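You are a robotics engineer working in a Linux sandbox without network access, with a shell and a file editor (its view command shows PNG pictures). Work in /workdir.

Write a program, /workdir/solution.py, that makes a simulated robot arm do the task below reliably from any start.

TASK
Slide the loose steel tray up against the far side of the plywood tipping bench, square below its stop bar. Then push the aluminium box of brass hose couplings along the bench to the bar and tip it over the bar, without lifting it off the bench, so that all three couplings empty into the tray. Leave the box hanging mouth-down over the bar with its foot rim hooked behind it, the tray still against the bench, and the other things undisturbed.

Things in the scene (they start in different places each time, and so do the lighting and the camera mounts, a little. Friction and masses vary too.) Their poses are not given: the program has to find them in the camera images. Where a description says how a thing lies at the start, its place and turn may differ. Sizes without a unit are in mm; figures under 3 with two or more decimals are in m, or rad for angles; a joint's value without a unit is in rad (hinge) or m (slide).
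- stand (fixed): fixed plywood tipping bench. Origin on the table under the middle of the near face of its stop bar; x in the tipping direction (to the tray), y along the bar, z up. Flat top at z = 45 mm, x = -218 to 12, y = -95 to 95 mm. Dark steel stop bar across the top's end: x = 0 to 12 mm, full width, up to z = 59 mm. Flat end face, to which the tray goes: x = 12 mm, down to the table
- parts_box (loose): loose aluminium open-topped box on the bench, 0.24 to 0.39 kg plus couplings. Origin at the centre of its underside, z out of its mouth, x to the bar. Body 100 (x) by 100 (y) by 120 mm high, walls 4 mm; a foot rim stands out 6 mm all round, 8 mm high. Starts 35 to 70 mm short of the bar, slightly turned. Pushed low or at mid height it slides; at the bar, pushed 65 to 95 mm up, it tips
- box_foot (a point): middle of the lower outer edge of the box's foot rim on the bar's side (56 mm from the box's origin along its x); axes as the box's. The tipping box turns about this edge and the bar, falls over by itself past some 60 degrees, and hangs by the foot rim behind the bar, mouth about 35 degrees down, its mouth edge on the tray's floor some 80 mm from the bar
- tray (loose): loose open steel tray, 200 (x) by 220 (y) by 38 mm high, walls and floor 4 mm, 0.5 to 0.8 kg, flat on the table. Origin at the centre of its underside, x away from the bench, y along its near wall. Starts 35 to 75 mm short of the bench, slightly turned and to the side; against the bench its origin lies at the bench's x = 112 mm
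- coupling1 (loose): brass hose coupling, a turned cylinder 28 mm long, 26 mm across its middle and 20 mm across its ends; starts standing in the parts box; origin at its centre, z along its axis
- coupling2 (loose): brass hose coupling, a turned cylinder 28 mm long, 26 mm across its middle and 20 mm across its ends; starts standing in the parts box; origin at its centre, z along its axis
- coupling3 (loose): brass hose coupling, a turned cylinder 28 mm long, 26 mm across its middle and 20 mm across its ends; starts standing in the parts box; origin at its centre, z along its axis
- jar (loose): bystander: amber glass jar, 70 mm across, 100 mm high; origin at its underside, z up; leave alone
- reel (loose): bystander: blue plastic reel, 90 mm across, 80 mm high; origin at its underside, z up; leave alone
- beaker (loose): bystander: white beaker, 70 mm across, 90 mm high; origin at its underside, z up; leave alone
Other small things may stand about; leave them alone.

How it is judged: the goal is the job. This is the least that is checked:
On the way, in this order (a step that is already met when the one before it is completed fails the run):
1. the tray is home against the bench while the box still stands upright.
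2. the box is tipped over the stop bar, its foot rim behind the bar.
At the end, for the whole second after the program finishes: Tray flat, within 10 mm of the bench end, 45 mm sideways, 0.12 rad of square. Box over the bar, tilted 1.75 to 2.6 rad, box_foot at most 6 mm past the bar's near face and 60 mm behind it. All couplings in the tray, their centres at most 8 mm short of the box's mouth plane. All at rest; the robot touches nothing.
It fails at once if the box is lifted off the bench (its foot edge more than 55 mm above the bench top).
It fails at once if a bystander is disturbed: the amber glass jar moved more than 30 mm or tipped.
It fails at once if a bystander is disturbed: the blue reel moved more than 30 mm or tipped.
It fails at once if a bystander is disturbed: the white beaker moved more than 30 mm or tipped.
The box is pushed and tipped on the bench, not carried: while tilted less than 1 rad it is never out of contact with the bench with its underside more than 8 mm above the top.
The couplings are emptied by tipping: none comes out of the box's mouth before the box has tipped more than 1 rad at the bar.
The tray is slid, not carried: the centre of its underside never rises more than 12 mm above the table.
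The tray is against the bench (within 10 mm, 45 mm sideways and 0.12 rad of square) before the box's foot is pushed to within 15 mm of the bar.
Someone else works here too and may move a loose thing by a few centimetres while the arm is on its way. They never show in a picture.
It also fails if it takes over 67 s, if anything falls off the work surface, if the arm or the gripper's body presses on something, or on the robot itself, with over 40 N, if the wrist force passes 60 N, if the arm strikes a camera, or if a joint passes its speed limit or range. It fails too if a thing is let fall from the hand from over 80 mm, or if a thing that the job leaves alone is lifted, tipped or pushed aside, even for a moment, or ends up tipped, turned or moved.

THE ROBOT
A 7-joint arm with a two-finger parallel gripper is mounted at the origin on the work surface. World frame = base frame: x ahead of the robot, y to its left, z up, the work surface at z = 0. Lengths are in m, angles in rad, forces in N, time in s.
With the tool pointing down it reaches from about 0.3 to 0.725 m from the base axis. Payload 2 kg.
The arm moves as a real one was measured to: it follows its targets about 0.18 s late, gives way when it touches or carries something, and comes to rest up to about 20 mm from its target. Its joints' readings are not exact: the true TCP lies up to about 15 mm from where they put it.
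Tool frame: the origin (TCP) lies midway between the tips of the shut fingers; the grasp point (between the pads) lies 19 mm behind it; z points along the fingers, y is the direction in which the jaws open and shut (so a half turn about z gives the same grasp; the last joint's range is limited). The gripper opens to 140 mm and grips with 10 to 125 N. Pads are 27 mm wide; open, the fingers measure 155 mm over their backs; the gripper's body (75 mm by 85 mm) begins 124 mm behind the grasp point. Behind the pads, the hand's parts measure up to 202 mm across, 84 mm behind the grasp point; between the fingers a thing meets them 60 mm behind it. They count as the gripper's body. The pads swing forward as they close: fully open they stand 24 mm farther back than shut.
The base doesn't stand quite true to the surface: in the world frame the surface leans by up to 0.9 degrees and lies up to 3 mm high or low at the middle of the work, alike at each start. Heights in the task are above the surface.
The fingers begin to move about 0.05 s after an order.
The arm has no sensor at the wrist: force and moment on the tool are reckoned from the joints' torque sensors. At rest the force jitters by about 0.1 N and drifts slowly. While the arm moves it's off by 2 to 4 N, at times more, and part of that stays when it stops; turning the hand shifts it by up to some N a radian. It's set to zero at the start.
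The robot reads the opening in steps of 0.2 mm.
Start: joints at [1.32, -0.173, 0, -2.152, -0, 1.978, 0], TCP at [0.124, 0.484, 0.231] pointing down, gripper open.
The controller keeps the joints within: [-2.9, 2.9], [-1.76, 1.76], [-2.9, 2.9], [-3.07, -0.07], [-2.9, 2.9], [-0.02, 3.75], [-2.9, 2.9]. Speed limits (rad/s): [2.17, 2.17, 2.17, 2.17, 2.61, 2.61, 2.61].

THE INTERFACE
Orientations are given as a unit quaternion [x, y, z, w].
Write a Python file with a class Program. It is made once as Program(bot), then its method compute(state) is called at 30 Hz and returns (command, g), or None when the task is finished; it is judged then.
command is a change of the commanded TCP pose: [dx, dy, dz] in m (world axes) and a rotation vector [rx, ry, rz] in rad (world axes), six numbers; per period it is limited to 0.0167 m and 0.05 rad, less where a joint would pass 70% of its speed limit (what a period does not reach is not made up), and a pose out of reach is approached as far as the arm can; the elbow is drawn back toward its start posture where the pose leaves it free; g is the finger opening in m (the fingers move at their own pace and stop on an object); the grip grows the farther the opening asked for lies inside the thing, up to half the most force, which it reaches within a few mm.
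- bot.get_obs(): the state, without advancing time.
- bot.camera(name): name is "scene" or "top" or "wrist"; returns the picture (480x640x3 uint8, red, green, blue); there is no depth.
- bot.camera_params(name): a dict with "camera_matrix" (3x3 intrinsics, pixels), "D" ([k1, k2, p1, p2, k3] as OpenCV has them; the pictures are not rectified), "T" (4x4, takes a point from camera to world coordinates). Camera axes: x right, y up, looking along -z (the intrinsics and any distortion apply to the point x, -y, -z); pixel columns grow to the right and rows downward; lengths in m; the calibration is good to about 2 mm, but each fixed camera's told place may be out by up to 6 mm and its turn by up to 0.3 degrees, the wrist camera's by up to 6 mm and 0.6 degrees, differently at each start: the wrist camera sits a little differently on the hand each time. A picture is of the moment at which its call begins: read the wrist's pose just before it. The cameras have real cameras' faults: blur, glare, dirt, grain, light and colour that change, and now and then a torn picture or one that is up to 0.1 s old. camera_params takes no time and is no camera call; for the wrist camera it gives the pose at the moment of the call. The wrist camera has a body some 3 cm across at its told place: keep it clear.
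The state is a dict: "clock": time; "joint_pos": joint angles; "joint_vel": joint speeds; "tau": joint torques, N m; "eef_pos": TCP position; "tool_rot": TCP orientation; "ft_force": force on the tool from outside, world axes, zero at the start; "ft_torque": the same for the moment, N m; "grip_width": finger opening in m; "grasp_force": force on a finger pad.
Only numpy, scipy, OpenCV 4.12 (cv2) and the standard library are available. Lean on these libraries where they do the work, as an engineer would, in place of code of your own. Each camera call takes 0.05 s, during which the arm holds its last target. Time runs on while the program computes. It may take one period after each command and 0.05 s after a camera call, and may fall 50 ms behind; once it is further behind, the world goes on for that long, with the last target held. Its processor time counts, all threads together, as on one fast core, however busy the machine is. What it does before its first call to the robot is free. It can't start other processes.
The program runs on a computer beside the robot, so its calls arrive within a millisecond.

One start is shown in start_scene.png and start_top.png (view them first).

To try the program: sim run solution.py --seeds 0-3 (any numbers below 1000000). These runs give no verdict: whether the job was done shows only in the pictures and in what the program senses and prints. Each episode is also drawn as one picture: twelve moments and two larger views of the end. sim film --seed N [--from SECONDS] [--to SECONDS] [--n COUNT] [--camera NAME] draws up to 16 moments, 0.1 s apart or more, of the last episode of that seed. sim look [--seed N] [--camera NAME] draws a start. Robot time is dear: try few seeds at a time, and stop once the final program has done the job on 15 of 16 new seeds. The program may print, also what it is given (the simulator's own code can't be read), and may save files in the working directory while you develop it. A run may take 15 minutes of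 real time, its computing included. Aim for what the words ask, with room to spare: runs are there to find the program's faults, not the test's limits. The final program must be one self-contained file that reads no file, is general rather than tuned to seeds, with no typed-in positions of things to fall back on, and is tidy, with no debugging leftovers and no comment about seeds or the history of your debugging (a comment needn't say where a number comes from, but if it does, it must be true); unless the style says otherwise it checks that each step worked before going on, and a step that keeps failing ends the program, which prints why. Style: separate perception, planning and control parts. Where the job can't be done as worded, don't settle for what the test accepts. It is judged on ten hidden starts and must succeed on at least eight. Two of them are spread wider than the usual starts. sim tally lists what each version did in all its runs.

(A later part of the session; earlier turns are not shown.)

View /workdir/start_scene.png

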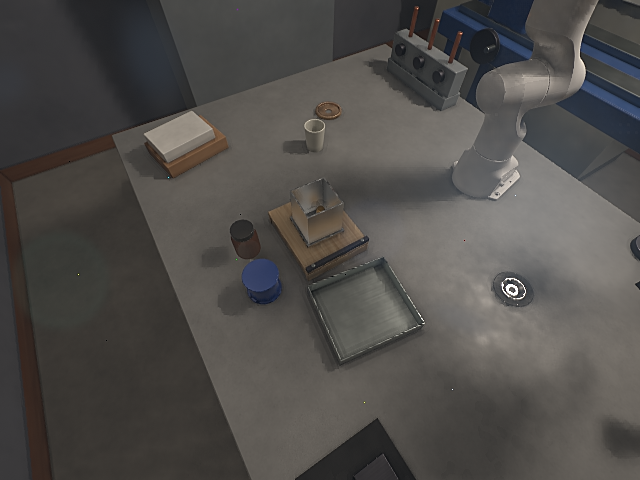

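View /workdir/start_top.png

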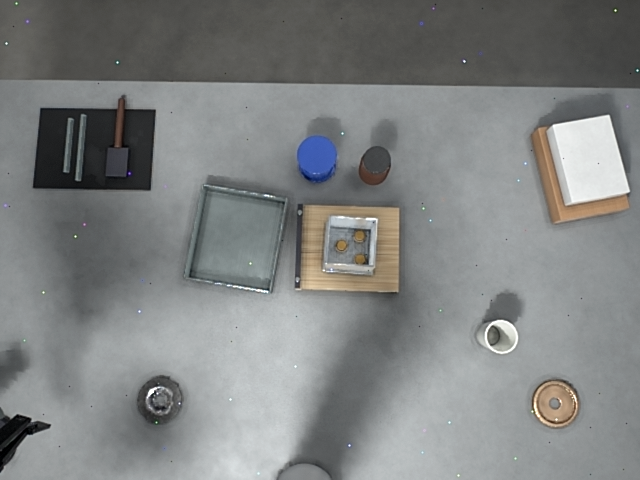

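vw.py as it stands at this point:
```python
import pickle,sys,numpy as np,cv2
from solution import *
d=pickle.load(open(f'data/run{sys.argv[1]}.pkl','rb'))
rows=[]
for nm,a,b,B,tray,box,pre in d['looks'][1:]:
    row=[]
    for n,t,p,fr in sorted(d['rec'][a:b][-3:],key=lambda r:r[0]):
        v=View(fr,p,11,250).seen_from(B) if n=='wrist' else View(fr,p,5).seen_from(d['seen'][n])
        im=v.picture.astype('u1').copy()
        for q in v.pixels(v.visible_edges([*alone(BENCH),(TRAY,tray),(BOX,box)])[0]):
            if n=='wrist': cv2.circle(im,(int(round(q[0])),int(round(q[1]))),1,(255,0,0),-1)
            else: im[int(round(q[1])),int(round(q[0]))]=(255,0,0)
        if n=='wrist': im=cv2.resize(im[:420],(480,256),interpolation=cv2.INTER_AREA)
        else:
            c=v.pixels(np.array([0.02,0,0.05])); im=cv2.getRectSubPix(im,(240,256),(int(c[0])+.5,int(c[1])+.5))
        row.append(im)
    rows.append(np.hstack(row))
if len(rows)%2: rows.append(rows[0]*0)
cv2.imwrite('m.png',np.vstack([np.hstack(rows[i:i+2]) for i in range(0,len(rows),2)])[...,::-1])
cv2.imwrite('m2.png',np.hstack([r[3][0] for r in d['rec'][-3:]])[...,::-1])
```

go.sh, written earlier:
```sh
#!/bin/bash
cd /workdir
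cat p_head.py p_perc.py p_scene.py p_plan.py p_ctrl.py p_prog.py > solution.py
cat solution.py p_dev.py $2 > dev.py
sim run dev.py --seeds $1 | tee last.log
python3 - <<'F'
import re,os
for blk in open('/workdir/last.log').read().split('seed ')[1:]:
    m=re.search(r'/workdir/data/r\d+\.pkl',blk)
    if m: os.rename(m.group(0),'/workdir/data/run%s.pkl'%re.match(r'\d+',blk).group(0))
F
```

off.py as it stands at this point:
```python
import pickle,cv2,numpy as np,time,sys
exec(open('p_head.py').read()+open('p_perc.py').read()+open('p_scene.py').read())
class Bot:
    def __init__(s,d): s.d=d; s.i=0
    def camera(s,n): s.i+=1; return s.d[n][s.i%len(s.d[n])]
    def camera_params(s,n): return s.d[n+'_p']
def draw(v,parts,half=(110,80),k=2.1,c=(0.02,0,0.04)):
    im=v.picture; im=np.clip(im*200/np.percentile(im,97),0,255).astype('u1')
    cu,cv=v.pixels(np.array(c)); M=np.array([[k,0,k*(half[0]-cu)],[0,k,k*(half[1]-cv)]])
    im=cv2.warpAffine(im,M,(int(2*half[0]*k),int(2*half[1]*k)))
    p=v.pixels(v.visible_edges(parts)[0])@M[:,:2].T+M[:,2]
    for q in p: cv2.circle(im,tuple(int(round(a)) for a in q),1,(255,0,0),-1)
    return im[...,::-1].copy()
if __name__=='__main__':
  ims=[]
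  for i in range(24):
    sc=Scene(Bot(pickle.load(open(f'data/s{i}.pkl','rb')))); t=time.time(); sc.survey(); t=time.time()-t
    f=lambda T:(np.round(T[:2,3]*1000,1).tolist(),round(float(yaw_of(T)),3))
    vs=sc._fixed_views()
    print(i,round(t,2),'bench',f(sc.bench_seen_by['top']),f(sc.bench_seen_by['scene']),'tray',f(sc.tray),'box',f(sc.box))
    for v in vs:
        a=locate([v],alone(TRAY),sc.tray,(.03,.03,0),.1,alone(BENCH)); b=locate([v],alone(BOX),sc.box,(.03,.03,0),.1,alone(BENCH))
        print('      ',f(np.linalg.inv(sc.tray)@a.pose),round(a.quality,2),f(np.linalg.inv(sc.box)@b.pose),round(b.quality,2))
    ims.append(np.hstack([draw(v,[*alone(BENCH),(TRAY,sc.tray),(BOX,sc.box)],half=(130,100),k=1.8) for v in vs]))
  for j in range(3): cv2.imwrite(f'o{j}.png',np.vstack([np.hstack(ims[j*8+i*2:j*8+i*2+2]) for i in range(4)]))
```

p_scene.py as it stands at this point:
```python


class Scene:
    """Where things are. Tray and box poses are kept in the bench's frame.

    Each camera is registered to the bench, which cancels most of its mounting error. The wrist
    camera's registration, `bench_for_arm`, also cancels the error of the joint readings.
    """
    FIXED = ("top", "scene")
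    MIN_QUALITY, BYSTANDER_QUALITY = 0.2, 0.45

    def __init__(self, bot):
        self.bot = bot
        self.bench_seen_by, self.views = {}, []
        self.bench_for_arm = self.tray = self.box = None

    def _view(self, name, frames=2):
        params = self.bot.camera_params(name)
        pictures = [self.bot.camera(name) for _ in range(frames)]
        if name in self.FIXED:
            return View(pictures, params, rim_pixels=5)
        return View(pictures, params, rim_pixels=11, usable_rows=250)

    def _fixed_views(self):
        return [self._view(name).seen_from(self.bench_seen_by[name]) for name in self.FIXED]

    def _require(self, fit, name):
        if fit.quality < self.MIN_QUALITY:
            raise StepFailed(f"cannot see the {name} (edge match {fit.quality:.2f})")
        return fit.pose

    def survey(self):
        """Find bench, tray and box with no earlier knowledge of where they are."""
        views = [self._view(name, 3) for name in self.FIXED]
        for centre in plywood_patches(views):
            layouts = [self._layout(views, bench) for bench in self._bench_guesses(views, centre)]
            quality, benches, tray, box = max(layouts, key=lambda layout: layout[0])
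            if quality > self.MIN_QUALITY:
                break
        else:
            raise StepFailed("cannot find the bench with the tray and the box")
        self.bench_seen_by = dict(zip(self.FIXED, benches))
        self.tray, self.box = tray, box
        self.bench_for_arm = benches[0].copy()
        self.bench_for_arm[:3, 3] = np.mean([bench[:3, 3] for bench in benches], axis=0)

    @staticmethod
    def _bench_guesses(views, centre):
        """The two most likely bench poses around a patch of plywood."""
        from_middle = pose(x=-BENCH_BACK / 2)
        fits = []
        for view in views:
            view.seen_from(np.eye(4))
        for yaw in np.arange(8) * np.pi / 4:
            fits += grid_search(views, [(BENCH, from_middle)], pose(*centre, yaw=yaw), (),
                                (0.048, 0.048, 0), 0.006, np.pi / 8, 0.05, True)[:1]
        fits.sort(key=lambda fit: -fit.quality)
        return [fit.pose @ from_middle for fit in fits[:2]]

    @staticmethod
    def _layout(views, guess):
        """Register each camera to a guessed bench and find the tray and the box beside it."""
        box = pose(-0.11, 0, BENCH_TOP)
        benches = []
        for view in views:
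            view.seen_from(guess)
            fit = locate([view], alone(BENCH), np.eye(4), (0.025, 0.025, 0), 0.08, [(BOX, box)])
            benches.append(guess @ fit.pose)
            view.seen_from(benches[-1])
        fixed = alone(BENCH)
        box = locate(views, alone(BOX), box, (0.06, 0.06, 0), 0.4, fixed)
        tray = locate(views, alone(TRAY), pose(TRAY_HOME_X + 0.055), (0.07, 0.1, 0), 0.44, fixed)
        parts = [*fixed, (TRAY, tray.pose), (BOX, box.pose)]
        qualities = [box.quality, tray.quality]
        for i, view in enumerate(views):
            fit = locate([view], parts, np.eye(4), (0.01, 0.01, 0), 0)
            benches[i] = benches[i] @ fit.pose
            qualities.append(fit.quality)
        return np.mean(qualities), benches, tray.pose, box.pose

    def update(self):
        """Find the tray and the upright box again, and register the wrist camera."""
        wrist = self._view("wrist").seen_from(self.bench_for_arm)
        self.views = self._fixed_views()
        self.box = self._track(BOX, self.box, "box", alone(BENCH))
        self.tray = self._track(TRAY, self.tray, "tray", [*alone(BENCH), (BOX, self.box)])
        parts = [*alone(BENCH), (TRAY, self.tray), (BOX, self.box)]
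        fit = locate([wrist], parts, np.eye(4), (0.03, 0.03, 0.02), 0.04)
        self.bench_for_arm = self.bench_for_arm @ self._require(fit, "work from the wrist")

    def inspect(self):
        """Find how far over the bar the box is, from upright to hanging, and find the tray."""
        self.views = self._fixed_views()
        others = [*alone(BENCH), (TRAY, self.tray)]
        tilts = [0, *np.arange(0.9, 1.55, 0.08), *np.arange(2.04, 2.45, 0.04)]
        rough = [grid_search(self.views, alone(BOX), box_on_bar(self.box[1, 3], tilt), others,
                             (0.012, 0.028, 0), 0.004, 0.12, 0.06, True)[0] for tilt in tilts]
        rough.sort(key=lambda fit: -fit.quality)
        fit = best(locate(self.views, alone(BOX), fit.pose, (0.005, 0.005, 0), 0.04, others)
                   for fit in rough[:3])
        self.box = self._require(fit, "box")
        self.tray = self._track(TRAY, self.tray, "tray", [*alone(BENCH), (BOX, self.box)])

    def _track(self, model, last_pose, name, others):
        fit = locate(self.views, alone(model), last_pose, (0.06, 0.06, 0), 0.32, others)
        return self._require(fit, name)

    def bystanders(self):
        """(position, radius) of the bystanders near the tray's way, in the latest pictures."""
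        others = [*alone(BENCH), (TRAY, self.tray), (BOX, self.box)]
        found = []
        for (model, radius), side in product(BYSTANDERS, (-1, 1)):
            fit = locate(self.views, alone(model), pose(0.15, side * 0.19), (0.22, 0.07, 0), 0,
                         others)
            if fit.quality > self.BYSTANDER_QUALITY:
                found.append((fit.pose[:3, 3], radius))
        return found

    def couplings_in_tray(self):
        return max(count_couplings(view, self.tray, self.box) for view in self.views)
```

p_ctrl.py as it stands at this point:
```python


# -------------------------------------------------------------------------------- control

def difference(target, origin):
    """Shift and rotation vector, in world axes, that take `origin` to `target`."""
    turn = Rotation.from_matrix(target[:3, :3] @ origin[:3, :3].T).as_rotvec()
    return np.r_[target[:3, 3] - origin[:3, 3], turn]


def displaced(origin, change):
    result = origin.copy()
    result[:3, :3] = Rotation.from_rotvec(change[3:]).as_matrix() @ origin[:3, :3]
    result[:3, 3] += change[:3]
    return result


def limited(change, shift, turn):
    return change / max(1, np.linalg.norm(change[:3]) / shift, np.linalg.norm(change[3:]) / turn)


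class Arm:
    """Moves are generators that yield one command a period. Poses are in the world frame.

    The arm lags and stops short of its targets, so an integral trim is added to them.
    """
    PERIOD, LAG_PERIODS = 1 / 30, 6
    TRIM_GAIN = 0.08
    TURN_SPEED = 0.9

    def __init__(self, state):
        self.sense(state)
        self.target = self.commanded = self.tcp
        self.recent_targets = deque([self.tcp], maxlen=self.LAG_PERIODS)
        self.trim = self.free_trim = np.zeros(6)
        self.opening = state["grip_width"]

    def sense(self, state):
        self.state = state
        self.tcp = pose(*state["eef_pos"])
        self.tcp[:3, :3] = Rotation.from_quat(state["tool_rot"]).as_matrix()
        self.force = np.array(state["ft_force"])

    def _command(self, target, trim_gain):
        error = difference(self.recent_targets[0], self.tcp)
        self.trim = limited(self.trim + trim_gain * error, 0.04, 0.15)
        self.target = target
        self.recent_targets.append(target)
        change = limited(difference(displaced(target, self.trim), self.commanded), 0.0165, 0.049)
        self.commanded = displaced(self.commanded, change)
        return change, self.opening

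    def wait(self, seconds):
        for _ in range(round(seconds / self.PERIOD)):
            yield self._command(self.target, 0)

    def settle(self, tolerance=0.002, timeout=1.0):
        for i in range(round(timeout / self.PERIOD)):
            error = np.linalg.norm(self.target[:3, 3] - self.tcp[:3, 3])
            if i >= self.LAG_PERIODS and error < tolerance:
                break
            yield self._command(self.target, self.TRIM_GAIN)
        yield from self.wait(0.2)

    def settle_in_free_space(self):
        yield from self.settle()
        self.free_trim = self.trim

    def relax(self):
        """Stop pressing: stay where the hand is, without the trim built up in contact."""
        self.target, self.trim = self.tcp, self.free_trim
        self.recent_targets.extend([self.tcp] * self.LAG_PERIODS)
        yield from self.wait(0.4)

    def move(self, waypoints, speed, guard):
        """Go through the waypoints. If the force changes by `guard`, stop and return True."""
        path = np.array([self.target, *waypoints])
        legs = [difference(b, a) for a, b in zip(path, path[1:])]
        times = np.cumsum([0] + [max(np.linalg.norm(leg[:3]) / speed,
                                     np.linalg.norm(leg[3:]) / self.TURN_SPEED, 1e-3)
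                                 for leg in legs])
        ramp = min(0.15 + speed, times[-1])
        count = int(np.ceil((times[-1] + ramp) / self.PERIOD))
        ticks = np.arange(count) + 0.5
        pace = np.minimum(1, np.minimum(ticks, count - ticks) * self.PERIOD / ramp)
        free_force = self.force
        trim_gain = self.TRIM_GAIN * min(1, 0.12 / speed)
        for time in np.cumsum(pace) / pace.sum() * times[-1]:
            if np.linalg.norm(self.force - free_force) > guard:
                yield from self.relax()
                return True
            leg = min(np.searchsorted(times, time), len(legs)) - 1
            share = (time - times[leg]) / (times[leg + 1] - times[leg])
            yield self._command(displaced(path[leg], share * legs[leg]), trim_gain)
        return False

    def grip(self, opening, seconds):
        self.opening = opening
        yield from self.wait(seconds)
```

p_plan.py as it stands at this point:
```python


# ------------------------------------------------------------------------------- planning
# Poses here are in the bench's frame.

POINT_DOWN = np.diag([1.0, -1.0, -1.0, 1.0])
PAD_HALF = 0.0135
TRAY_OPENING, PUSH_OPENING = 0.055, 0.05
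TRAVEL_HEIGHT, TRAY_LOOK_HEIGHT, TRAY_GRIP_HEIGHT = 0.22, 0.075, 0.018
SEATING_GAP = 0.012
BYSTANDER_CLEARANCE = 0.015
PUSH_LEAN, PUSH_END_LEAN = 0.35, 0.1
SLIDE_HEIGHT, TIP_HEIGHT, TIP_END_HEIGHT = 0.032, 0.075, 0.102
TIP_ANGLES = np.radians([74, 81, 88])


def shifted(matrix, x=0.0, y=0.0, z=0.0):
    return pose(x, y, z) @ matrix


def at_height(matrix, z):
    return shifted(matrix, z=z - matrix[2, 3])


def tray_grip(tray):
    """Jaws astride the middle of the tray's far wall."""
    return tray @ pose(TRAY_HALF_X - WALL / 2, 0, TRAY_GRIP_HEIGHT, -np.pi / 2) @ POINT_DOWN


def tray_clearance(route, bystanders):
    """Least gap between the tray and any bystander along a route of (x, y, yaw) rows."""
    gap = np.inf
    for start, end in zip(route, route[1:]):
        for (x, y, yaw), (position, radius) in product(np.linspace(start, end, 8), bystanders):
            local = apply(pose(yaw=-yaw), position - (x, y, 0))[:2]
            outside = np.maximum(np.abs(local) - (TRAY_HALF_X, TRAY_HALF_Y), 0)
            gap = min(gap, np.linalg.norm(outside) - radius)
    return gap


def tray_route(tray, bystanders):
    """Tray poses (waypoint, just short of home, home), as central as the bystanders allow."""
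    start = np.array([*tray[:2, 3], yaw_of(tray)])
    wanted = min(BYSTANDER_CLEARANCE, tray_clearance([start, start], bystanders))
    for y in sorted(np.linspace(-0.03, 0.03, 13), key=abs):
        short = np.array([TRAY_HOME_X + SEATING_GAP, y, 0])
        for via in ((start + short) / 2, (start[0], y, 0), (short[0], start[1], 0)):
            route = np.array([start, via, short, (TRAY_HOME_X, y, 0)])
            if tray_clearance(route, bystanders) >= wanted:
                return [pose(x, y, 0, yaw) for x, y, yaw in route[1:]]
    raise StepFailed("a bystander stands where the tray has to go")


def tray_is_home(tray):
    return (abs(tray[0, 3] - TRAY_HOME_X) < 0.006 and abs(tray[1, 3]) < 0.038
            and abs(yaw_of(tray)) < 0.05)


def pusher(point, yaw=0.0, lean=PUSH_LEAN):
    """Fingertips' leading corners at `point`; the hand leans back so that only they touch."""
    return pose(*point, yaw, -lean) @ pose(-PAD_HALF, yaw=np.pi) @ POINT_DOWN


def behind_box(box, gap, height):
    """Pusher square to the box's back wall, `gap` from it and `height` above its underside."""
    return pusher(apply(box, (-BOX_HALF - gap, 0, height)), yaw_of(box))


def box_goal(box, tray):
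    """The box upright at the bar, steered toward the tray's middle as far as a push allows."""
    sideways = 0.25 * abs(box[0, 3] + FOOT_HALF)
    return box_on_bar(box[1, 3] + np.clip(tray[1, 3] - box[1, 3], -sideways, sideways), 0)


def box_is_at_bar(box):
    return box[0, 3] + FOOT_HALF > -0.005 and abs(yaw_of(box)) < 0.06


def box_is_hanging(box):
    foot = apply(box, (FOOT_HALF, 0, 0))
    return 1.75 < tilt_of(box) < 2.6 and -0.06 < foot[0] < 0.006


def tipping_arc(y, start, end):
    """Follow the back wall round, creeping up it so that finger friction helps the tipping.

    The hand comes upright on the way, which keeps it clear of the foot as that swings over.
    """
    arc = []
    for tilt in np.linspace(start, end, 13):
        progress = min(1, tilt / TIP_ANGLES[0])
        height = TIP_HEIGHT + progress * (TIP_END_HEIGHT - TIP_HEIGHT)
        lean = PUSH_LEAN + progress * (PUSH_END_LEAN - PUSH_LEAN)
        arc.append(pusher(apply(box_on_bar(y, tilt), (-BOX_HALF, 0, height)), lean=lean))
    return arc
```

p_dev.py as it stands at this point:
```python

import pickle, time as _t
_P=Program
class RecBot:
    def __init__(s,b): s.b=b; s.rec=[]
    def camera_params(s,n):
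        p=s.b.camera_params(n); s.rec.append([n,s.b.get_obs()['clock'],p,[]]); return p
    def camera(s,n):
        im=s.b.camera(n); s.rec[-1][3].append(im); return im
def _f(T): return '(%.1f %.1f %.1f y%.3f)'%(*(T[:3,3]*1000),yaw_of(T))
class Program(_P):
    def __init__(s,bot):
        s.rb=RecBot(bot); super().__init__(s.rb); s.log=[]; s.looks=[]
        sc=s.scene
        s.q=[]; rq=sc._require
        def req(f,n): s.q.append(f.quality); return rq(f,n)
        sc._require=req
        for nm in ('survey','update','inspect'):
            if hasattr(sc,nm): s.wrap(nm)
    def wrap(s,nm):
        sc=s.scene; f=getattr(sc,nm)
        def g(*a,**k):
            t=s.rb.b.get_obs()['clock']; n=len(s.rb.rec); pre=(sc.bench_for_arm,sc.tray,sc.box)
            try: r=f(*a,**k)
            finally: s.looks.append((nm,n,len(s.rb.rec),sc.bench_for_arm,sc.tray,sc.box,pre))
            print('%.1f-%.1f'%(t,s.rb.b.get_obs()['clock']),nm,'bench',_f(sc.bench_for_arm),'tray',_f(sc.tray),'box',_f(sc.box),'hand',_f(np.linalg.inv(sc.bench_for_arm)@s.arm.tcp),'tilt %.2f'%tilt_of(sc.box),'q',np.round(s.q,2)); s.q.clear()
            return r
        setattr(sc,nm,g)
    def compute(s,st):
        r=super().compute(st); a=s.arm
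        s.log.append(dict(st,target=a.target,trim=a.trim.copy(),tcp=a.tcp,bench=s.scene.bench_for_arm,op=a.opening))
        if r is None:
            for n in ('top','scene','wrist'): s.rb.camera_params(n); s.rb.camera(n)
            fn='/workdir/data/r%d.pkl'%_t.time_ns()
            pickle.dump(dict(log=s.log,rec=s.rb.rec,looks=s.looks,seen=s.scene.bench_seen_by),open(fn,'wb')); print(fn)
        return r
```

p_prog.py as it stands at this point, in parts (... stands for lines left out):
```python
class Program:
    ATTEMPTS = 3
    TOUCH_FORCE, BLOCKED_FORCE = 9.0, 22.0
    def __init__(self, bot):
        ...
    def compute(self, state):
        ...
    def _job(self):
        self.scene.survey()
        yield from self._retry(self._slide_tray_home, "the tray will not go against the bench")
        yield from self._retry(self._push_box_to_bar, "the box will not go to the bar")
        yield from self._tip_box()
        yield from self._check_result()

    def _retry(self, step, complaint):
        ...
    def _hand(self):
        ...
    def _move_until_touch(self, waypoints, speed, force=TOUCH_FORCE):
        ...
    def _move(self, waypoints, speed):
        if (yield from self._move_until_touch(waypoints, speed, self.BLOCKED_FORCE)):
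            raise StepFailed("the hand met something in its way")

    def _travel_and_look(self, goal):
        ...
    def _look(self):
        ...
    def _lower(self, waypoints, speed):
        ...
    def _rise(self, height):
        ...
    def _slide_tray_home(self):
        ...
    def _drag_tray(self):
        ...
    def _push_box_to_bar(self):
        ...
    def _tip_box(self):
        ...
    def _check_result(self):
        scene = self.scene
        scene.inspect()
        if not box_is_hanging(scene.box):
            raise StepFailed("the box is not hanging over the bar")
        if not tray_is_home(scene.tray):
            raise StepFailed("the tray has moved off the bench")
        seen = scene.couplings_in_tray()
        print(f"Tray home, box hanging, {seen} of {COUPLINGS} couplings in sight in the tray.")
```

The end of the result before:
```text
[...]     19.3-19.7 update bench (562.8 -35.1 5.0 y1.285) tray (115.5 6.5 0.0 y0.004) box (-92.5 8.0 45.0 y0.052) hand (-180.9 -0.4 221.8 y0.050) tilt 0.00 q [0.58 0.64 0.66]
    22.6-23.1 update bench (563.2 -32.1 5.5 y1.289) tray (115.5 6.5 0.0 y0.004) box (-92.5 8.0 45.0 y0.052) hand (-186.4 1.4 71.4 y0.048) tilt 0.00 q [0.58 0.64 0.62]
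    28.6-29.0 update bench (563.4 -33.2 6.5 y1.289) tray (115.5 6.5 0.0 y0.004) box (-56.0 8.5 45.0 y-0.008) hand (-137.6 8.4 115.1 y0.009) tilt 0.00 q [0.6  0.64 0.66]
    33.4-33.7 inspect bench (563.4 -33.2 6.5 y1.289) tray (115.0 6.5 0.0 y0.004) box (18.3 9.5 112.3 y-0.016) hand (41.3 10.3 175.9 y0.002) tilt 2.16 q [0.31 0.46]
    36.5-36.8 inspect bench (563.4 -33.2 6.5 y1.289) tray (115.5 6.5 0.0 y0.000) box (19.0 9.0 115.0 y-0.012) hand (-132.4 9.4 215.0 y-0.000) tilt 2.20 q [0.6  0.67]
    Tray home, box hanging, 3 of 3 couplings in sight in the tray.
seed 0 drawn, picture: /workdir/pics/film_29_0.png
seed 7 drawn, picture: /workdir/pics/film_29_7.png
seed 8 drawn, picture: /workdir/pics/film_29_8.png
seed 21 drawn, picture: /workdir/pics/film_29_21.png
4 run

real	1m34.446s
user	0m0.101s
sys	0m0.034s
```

```bash
cd /workdir; python3 vw.py 0
```

View /workdir/m.png

View /workdir/pics/film_29_8.png

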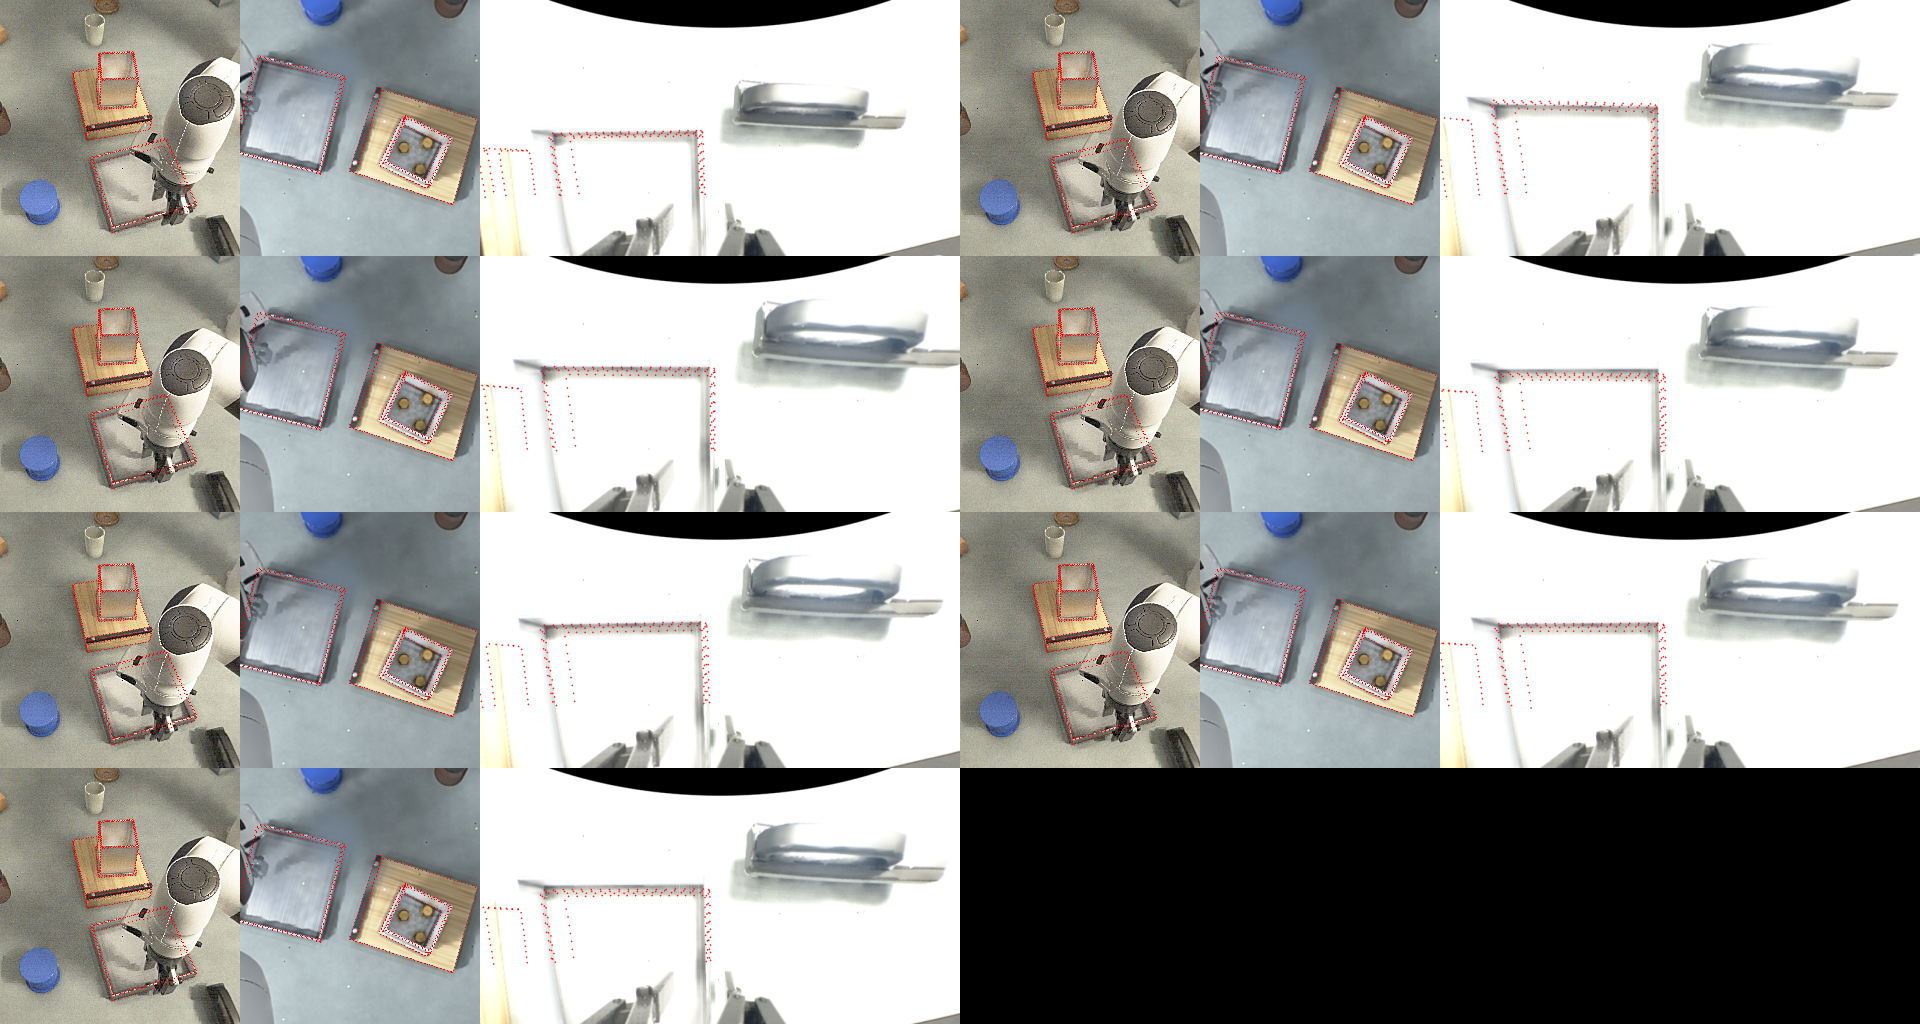

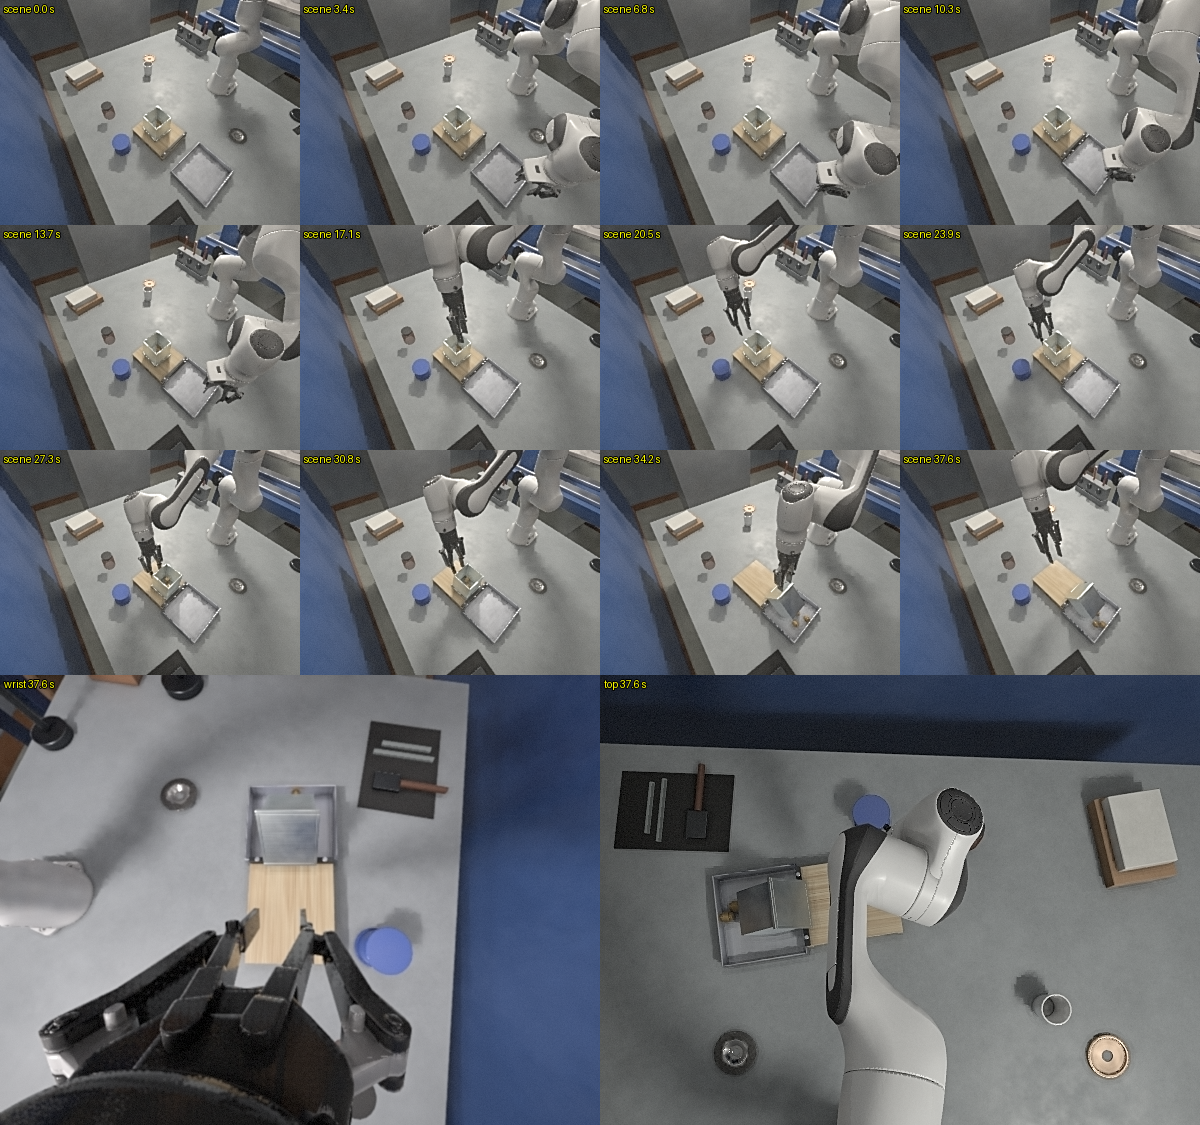

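```bash
cd /workdir; python3 - <<'E'
def R(a,b):
    global s
    assert a in s,a
    s=s.replace(a,b)
s=open('p_scene.py').read()
a=s.index("    def update"); b=s.index("    def inspect")
s=s[:a]+'''    def update(self):
        """Find the tray and the upright box again."""
        self.views = self._fixed_views()
        self.box = self._track(BOX, self.box, "box", alone(BENCH))
        self.tray = self._track(TRAY, self.tray, "tray", [*alone(BENCH), (BOX, self.box)])

    def register_wrist(self):
        """Refine `bench_for_arm` from the wrist picture, unless that is too poor to trust."""
        wrist = self._view("wrist").seen_from(self.anchor)
        parts = [*alone(BENCH), (TRAY, self.tray), (BOX, self.box)]
        fit = locate([wrist], parts, np.eye(4), (0.02, 0.02, 0.01), 0)
        if fit.quality > self.WRIST_QUALITY:
            self.bench_for_arm = self.anchor @ fit.pose
        return fit

    def register_touch(self, error):
        """Correct `bench_for_arm` by how far a touch was from where it was expected."""
        self.anchor = self.bench_for_arm = self.bench_for_arm @ pose(*error)

'''+s[b:]
R("""    Each camera is registered to the bench, which cancels most of its mounting error. The wrist
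    camera's registration, `bench_for_arm`, also cancels the error of the joint readings.
""","""    Each fixed camera is registered to the bench, which cancels most of its mounting error.
    `bench_for_arm` is the bench's pose as the arm's inexact joint readings have it. Its `anchor`
    comes from the fixed cameras and from touch; the wrist camera refines it close to that.
""")
R("MIN_QUALITY, BYSTANDER_QUALITY = 0.2, 0.45","MIN_QUALITY, BYSTANDER_QUALITY, WRIST_QUALITY = 0.15, 0.45, 0.48")
R("self.bench_for_arm = self.tray = self.box = None","self.anchor = self.bench_for_arm = self.tray = self.box = None")
R("""        self.bench_for_arm = benches[0].copy()
        self.bench_for_arm[:3, 3] = np.mean([bench[:3, 3] for bench in benches], axis=0)
""","""        middle = np.mean([bench[:3, 3] for bench in benches], axis=0)
        self.anchor = self.bench_for_arm = pose(*middle, yaw_of(benches[0]))
""")
R("if quality > self.MIN_QUALITY:\n                break","if quality > 2 * self.MIN_QUALITY:\n                break")
open('p_scene.py','w').write(s)

s=open('p_ctrl.py').read()
R("""        self.target, self.trim = self.tcp, self.free_trim
        self.recent_targets.extend([self.tcp] * self.LAG_PERIODS)
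""","""        self._halt()
        self.trim = self.free_trim
""")
R("""                yield from self.relax()
""","""                self._halt()
""")
R("""    def wait(""","""    def _halt(self):
        self.target = self.tcp
        self.recent_targets.extend([self.tcp] * self.LAG_PERIODS)

    def wait(""")
open('p_ctrl.py','w').write(s)
s=open('p_plan.py').read()
R("TRAY_OPENING, PUSH_OPENING = 0.055, 0.05","TRAY_OPENING, PUSH_OPENING = 0.06, 0.05")
R("0.22, 0.075, 0.018","0.22, 0.08, 0.018")
open('p_plan.py','w').write(s)

s=open('p_dev.py').read()
R("        s.q=[];","""        rw=sc.register_wrist
        def reg():
            f=rw(); print('      wrist q %.2f'%f.quality,_f(f.pose),'bench',_f(sc.bench_for_arm),'hand',_f(np.linalg.inv(sc.bench_for_arm)@s.arm.tcp))
        sc.register_wrist=reg
        rt=sc.register_touch
        def tch(e): print('      touch',np.round(np.array(e)*1e3,1)); rt(e)
        sc.register_touch=tch
        s.q=[];""")
R("nm,'bench',_f(sc.bench_for_arm),","nm,")
R("'hand',_f(np.linalg.inv(sc.bench_for_arm)@s.arm.tcp),'tilt","'tilt")
open('p_dev.py','w').write(s)
E
cat > p_prog.py <<'E'


# ----------------------------------------------------------------------------------- task

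class Program:
    """The steps of the job. Each is a generator of commands that returns whether it worked."""
    ATTEMPTS = 3
    BLOCKED_FORCE = 22.0

    def __init__(self, bot):
        self.scene = Scene(bot)
        self.arm = None
        self.steps = self._job()

    def compute(self, state):
        self.arm = self.arm or Arm(state)
        self.arm.sense(state)
        try:
            return next(self.steps, None)
        except StepFailed as failure:
            print("Stopped:", failure)
            return None

    def _job(self):
        scene = self.scene
        scene.survey()
        yield from self._retry(self._slide_tray_home, "the tray will not go against the bench")
        yield from self._retry(self._empty_box, "the box will not fall over the bar")
        if not tray_is_home(scene.tray):
            raise StepFailed("the box is tipped, but the tray has moved off the bench")
        print(f"Tray home, box hanging, {scene.couplings_in_tray()} of {COUPLINGS} couplings "
              "in sight in the tray.")

    def _retry(self, step, complaint):
        for _ in range(self.ATTEMPTS):
            if (yield from step()):
                return
        raise StepFailed(complaint)

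    # Moving and looking, in the bench's frame.

    def _hand(self):
        return np.linalg.inv(self.scene.bench_for_arm) @ self.arm.tcp

    def _move_until_touch(self, waypoints, speed, force):
        frame = self.scene.bench_for_arm
        return (yield from self.arm.move([frame @ p for p in waypoints], speed, force))

    def _move(self, waypoints, speed):
        if (yield from self._move_until_touch(waypoints, speed, self.BLOCKED_FORCE)):
            yield from self.arm.relax()
            raise StepFailed("the hand met something in its way")

    def _rise(self, height):
        yield from self.arm.relax()
        yield from self._move([at_height(self._hand(), height)], 0.15)

    def _look(self):
        yield from self.arm.settle_in_free_space()
        self.scene.update()
        self.scene.register_wrist()

    def _approach(self, goal):
        """Go to the pose `goal()` and look; follow it if the look shows that it has moved."""
        for _ in range(self.ATTEMPTS):
            hand, waypoints = self._hand(), [goal()]
            if np.linalg.norm(goal()[:2, 3] - hand[:2, 3]) > 0.1:
                waypoints.insert(0, at_height(goal(), TRAVEL_HEIGHT))
                if hand[2, 3] < TRAVEL_HEIGHT - 0.02:
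                    waypoints.insert(0, at_height(hand, TRAVEL_HEIGHT))
            yield from self._move(waypoints, 0.3)
            yield from self._look()
            if np.linalg.norm(goal()[:2, 3] - self._hand()[:2, 3]) < 0.02:
                return
        raise StepFailed("the hand cannot get to where it has to be")

    def _approach_box(self):
        self.arm.opening = PUSH_OPENING
        yield from self._approach(
            lambda: at_height(behind_box(self.scene.box, PUSH_GAP, 0), TRAVEL_HEIGHT))

    # The tray.

    def _slide_tray_home(self):
        scene, arm = self.scene, self.arm
        arm.opening = TRAY_OPENING
        yield from self._approach(lambda: at_height(tray_grip(scene.tray), TRAY_LOOK_HEIGHT))
        gripped = yield from self._grip_tray()
        if gripped:
            yield from self._drag_tray()
        yield from arm.grip(TRAY_OPENING, 0.3)
        yield from self._rise(TRAY_LOOK_HEIGHT)
        if gripped:
            yield from self._approach_box()
        return gripped and tray_is_home(scene.tray)

    def _grip_tray(self):
        """Feel for the tray's floor with the jaws astride its far wall, rise a little and shut."""
        scene, arm = self.scene, self.arm
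        grip = tray_grip(scene.tray)
        descent = [at_height(grip, z) for z in (TRAY_LOOK_HEIGHT - 0.01, -0.035)]
        if not (yield from self._move_until_touch(descent, 0.035, 7.0)):
            return False
        floor_error = self._hand()[2, 3] - WALL
        if floor_error > 0.7 * (TRAY_HEIGHT - WALL):  # A finger is on the rim.
            return False
        yield from arm.relax()
        yield from self._move([shifted(grip, z=floor_error)], 0.05)
        yield from arm.settle_in_free_space()
        yield from arm.grip(0, 0.7)
        if arm.state["grip_width"] < 0.001 or arm.state["grasp_force"] < 10:
            return False
        scene.update()
        wall_error = (np.linalg.inv(scene.tray) @ self._hand())[0, 3] - (TRAY_HALF_X - WALL / 2)
        scene.register_touch((wall_error, 0, floor_error))
        return True

    def _drag_tray(self):
        """Slide the gripped tray to just short of the bench, then on until it meets it."""
        scene = self.scene
        via, short, home = tray_route(scene.tray, scene.bystanders())
        hold = np.linalg.inv(scene.tray) @ self._hand()
        if not (yield from self._move_until_touch([via @ hold, short @ hold], 0.045, 18.0)):
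            yield from self.arm.settle(timeout=0.5)
            yield from self._move_until_touch([shifted(home, -0.025) @ hold], 0.02, 11.0)

    # The box.

    def _empty_box(self):
        yield from self._retry(self._push_box_to_bar, "the box will not go to the bar")
        yield from self._tip_box()
        self.scene.inspect()
        if tilt_of(self.scene.box) > 0.1 and not box_is_hanging(self.scene.box):
            raise StepFailed("the box has tipped but is not hanging over the bar")
        return box_is_hanging(self.scene.box)

    def _push_box_to_bar(self):
        scene = self.scene
        yield from self._approach_box()
        if not tray_is_home(scene.tray):
            yield from self._retry(self._slide_tray_home, "the tray will not stay at the bench")
        if (yield from self._get_behind_box()):
            yield from self._push_box()
            if box_is_at_bar(scene.box) and tray_is_home(scene.tray):
                return True
        yield from self._rise(TRAVEL_HEIGHT)
        return False

    def _get_behind_box(self):
        scene = self.scene
        descent = [behind_box(scene.box, PUSH_GAP, z) for z in (BOX_HEIGHT + 0.03, SLIDE_HEIGHT)]
        if (yield from self._move_until_touch(descent, 0.1, 12.0)):
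            return False
        yield from self._look()
        x, _, z = (np.linalg.inv(scene.box) @ self._hand())[:3, 3]
        return x < -BOX_HALF and z < SLIDE_HEIGHT + 0.015 and tray_is_home(scene.tray)

    def _push_box(self):
        """Slide the box until it meets the bar, then stand ready to tip it and look."""
        box = self.scene.box
        goal = box_goal(box, self.scene.tray)
        way = [behind_box(box, 0.015, SLIDE_HEIGHT), behind_box(box, 0, SLIDE_HEIGHT),
               behind_box(goal, 0.005, SLIDE_HEIGHT)]
        if not (yield from self._move_until_touch(way, 0.045, 12.0)):
            yield from self._move_until_touch([behind_box(goal, -0.02, SLIDE_HEIGHT)], 0.02, 6.0)
        yield from self.arm.relax()
        yield from self._move([behind_box(goal, 0.02, z) for z in (SLIDE_HEIGHT, TIP_HEIGHT)], 0.06)
        yield from self._look()

    def _tip_box(self):
        """Push the box past its balance, and further while it still leans on the fingers."""
        y = self.scene.box[1, 3]
        for start, end in zip([0, *TIP_ANGLES], TIP_ANGLES):
            yield from self._move(tipping_arc(y, start, end), 0.06)
            yield from self.arm.wait(0.8)
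            self.scene.inspect()
            if tilt_of(self.scene.box) > np.pi / 2:
                break
        yield from self._move([at_height(self._hand(), TRAVEL_HEIGHT),
                               pusher((0.7 * BENCH_BACK, 0, TRAVEL_HEIGHT))], 0.15)
        yield from self.arm.wait(1.0)
E
sed -i 's/^SEATING_GAP = 0.012/SEATING_GAP, PUSH_GAP = 0.012, 0.03/' p_plan.py
time ./go.sh 0,1,11,14
```

```text
seed 0: ran (39.59 s, 1.74 s of it while the program computed)
  peaks (forces smoothed over 0.04 s; joint_speed as a share of its limit): {'wrist_N': 16.14, 'joint_speed': 0.29}
  printed:
    0.0-0.9 survey tray (181.0 17.5 0.0 y0.068) box (-107.0 17.5 45.0 y-0.144) tilt 0.00 q []
    4.7-5.0 update tray (180.5 18.0 0.0 y0.072) box (-107.0 17.0 45.0 y-0.144) tilt 0.00 q [0.44 0.43]
          wrist q 0.38 (3.5 -19.5 8.5 y-0.004) bench (479.5 -35.5 0.0 y1.253) hand (281.0 27.2 80.0 y1.623)
    9.8-10.1 update tray (178.0 17.5 0.0 y0.080) box (-107.0 17.0 45.0 y-0.148) tilt 0.00 q [0.43 0.41]
          touch [3.1 0.  7.4]
    19.4-19.6 update tray (114.0 -0.5 0.0 y0.004) box (-107.0 17.5 45.0 y-0.144) tilt 0.00 q [0.58 0.57]
          wrist q 0.28 (-12.0 -7.0 -14.5 y-0.004) bench (480.5 -32.6 7.4 y1.253) hand (-198.5 30.3 219.2 y-0.169)
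    20.2-20.5 update tray (114.0 -1.0 0.0 y0.004) box (-107.0 17.5 45.0 y-0.144) tilt 0.00 q [0.59 0.58]
          wrist q 0.28 (-12.0 -7.0 -15.5 y-0.000) bench (480.5 -32.6 7.4 y1.253) hand (-198.7 30.6 219.7 y-0.160)
    23.6-24.0 update tray (114.0 -0.5 0.0 y0.004) box (-107.0 17.5 45.0 y-0.144) tilt 0.00 q [0.61 0.58]
          wrist q 0.25 (-12.0 -5.5 -4.0 y0.004) bench (480.5 -32.6 7.4 y1.253) hand (-199.2 30.7 69.8 y-0.144)
    29.6-29.9 update tray (114.0 -1.0 0.0 y0.004) box (-56.5 10.5 45.0 y0.008) tilt 0.00 q [0.66 0.58]
          wrist q 0.29 (-11.5 -6.5 -6.0 y0.004) bench (480.5 -32.6 7.4 y1.253) hand (-139.9 5.1 118.1 y-0.002)
    34.5-34.8 inspect tray (114.0 -1.5 0.0 y0.004) box (20.5 11.5 115.0 y-0.012) tilt 2.20 q [0.32 0.32]
    37.8-38.1 inspect tray (114.0 -1.0 0.0 y0.004) box (20.0 10.5 115.0 y-0.000) tilt 2.20 q [0.59 0.59]
    Tray home, box hanging, 3 of 3 couplings in sight in the tray.
    /workdir/data/r1799222473981122606.pkl
seed 1: ran (41.11 s, 1.76 s of it while the program computed)
  peaks (forces smoothed over 0.04 s; joint_speed as a share of its limit): {'wrist_N': 10.76, 'joint_speed': 0.42}
  printed:
    0.0-0.9 survey tray (160.0 -2.5 0.0 y-0.028) box (-106.0 -18.0 45.0 y0.016) tilt 0.00 q []
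    4.5-4.8 update tray (160.5 -2.5 0.0 y-0.032) box (-106.0 -18.0 45.0 y0.020) tilt 0.00 q [0.45 0.58]
          wrist q 0.62 (-15.5 -9.0 -10.0 y-0.000) bench (607.5 66.5 -10.0 y1.855) hand (277.2 5.9 89.9 y1.532)
    6.3-6.6 update tray (160.5 -2.5 0.0 y-0.028) box (-105.5 -18.0 45.0 y0.016) tilt 0.00 q [0.46 0.55]
          wrist q 0.61 (-17.5 -9.0 5.0 y-0.008) bench (608.0 64.6 5.0 y1.847) hand (260.3 -3.8 64.6 y1.550)
    11.7-12.0 update tray (153.5 -1.5 0.0 y-0.024) box (-105.5 -18.0 45.0 y0.020) tilt 0.00 q [0.44 0.53]
          touch [11.1  0.   3.4]
    20.2-20.5 update tray (113.0 0.5 0.0 y0.000) box (-105.5 -18.0 45.0 y0.012) tilt 0.00 q [0.68 0.66]
          wrist q 0.57 (-9.5 11.0 -14.0 y-0.004) bench (597.0 63.1 -5.6 y1.843) hand (-189.2 -32.8 235.8 y0.018)
    21.4-21.7 update tray (113.0 0.5 0.0 y0.000) box (-106.0 -18.0 45.0 y0.012) tilt 0.00 q [0.7  0.67]
          wrist q 0.55 (-10.0 11.5 -6.0 y-0.004) bench (596.7 62.5 2.4 y1.843) hand (-196.8 -18.1 212.1 y-0.006)
    24.7-24.9 update tray (113.0 0.5 0.0 y0.000) box (-106.0 -18.0 45.0 y0.012) tilt 0.00 q [0.72 0.66]
          wrist q 0.41 (-8.0 11.5 -3.0 y0.008) bench (596.7 62.5 2.4 y1.843) hand (-198.8 -19.4 71.8 y0.016)
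    31.2-31.4 update tray (113.0 0.5 0.0 y0.000) box (-55.5 -3.0 45.0 y0.004) tilt 0.00 q [0.7  0.67]
          wrist q 0.50 (-8.5 11.0 -5.0 y-0.000) bench (596.7 64.1 3.4 y1.847) hand (-139.4 -3.9 115.3 y-0.002)
    36.1-36.3 inspect tray (112.5 0.5 0.0 y0.000) box (18.5 -2.0 115.0 y-0.008) tilt 2.20 q [0.37 0.49]
    39.3-39.7 inspect tray (113.0 0.5 0.0 y0.000) box (18.5 -3.0 115.0 y-0.000) tilt 2.20 q [0.6  0.65]
    Tray home, box hanging, 3 of 3 couplings in sight in the tray.
    /workdir/data/r1799222485718896137.pkl
seed 11: ran (40.99 s, 1.61 s of it while the program computed)
  peaks (forces smoothed over 0.04 s; joint_speed as a share of its limit): {'wrist_N': 11.45, 'joint_speed': 0.32}
  printed:
    0.0-0.9 survey tray (153.0 18.5 0.0 y-0.108) box (-93.0 5.5 45.0 y0.008) tilt 0.00 q []
    5.0-5.3 update tray (153.0 18.5 0.0 y-0.108) box (-93.0 5.5 45.0 y0.008) tilt 0.00 q [0.68 0.53]
          wrist q 0.77 (4.5 -15.0 2.5 y-0.016) bench (531.1 -61.3 2.5 y1.251) hand (249.1 30.5 77.5 y1.463)
    6.3-6.5 update tray (153.0 18.5 0.0 y-0.108) box (-93.0 5.5 45.0 y0.008) tilt 0.00 q [0.6  0.56]
          wrist q 0.67 (7.5 -15.5 5.5 y-0.016) bench (532.4 -58.6 5.5 y1.251) hand (248.9 7.3 75.6 y1.472)
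    11.7-12.1 update tray (154.0 18.5 0.0 y-0.104) box (-93.0 5.5 45.0 y0.008) tilt 0.00 q [0.69 0.51]
          touch [-2.3  0.   2.3]
    20.4-20.6 update tray (112.5 -0.0 0.0 y0.004) box (-92.5 5.5 45.0 y0.008) tilt 0.00 q [0.62 0.64]
          wrist q 0.55 (-14.0 2.5 -10.0 y-0.008) bench (524.9 -73.2 -2.2 y1.243) hand (-172.2 -0.7 229.4 y0.005)
    21.7-21.9 update tray (112.0 -0.0 0.0 y0.004) box (-93.0 5.5 45.0 y0.008) tilt 0.00 q [0.65 0.63]
          wrist q 0.54 (-13.5 2.5 -10.5 y-0.008) bench (525.1 -72.8 -2.7 y1.243) hand (-185.8 3.1 221.2 y0.005)
    25.1-25.4 update tray (112.0 -0.0 0.0 y0.004) box (-92.5 5.5 45.0 y0.008) tilt 0.00 q [0.62 0.59]
          wrist q 0.53 (-11.0 4.5 -8.5 y0.012) bench (524.0 -69.8 -0.7 y1.263) hand (-187.4 4.6 69.5 y-0.012)
    31.1-31.4 update tray (112.0 -0.0 0.0 y0.004) box (-56.0 0.5 45.0 y0.008) tilt 0.00 q [0.64 0.61]
          wrist q 0.56 (-11.5 4.0 -8.0 y0.004) bench (524.3 -70.4 -0.2 y1.255) hand (-138.7 0.0 115.6 y0.008)
    35.9-36.2 inspect tray (112.5 -0.0 0.0 y0.004) box (19.0 0.5 115.0 y-0.012) tilt 2.20 q [0.27 0.5 ]
    39.2-39.5 inspect tray (112.0 -0.0 0.0 y0.004) box (19.9 -0.0 117.7 y-0.008) tilt 2.24 q [0.5  0.71]
    Tray home, box hanging, 3 of 3 couplings in sight in the tray.
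    /workdir/data/r1799222477124644541.pkl
seed 14: ran (41.83 s, 1.92 s of it while the program computed)
  peaks (forces smoothed over 0.04 s; joint_speed as a share of its limit): {'wrist_N': 16.32, 'joint_speed': 0.34}
  printed:
    0.0-0.9 survey tray (172.5 2.0 0.0 y0.068) box (-110.0 2.5 45.0 y-0.128) tilt 0.00 q []
    4.5-4.8 update tray (172.5 2.0 0.0 y0.068) box (-110.0 2.5 45.0 y-0.128) tilt 0.00 q [0.61 0.48]
          wrist q 0.68 (-22.0 -8.0 -7.0 y-0.016) bench (479.1 -136.6 -7.0 y1.785) hand (292.2 19.9 86.2 y1.655)
    6.0-6.3 update tray (172.5 2.0 0.0 y0.068) box (-110.0 2.5 45.0 y-0.128) tilt 0.00 q [0.61 0.42]
          wrist q 0.65 (-16.5 -8.0 -1.5 y-0.016) bench (477.8 -131.2 -1.5 y1.785) hand (264.6 8.4 73.8 y1.639)
    11.3-11.7 update tray (164.5 1.5 0.0 y0.064) box (-110.0 2.5 45.0 y-0.128) tilt 0.00 q [0.62 0.42]
          touch [11.2  0.   6.7]
    20.7-21.0 update tray (112.0 1.0 0.0 y0.000) box (-109.5 2.5 45.0 y-0.132) tilt 0.00 q [0.58 0.56]
          wrist q 0.52 (-11.0 9.5 -5.5 y-0.000) bench (468.5 -133.1 -0.3 y1.785) hand (-192.3 2.7 229.1 y-0.126)
    22.0-22.3 update tray (112.0 1.0 0.0 y0.004) box (-110.0 2.5 45.0 y-0.128) tilt 0.00 q [0.58 0.54]
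          wrist q 0.55 (-10.5 9.0 -4.0 y-0.000) bench (468.9 -132.5 1.2 y1.785) hand (-201.6 14.5 217.5 y-0.137)
    25.4-25.7 update tray (112.0 1.0 0.0 y0.004) box (-109.5 2.5 45.0 y-0.132) tilt 0.00 q [0.6  0.55]
          wrist q 0.52 (-9.0 7.0 -3.0 y0.008) bench (470.5 -130.6 2.2 y1.793) hand (-203.9 17.6 70.4 y-0.130)
    31.8-32.1 update tray (112.0 1.0 0.0 y0.004) box (-56.0 0.5 45.0 y-0.000) tilt 0.00 q [0.58 0.53]
          wrist q 0.57 (-9.0 6.5 -4.5 y0.004) bench (471.0 -130.5 0.7 y1.789) hand (-138.4 1.7 117.7 y0.012)
    36.7-37.0 inspect tray (112.0 1.0 0.0 y0.004) box (19.5 2.5 115.0 y-0.008) tilt 2.20 q [0.31 0.45]
    40.0-40.4 inspect tray (112.0 1.0 0.0 y0.004) box (20.0 2.0 115.0 y-0.004) tilt 2.20 q [0.56 0.65]
    Tray home, box hanging, 3 of 3 couplings in sight in the tray.
    /workdir/data/r1799222480885209576.pkl
seed 0 drawn, picture: /workdir/pics/film_33_0.png
seed 1 drawn, picture: /workdir/pics/film_33_1.png
seed 11 drawn, picture: /workdir/pics/film_33_11.png
seed 14 drawn, picture: /workdir/pics/film_33_14.png
4 run

real	1m46.415s
user	0m0.080s
sys	0m0.040s
```

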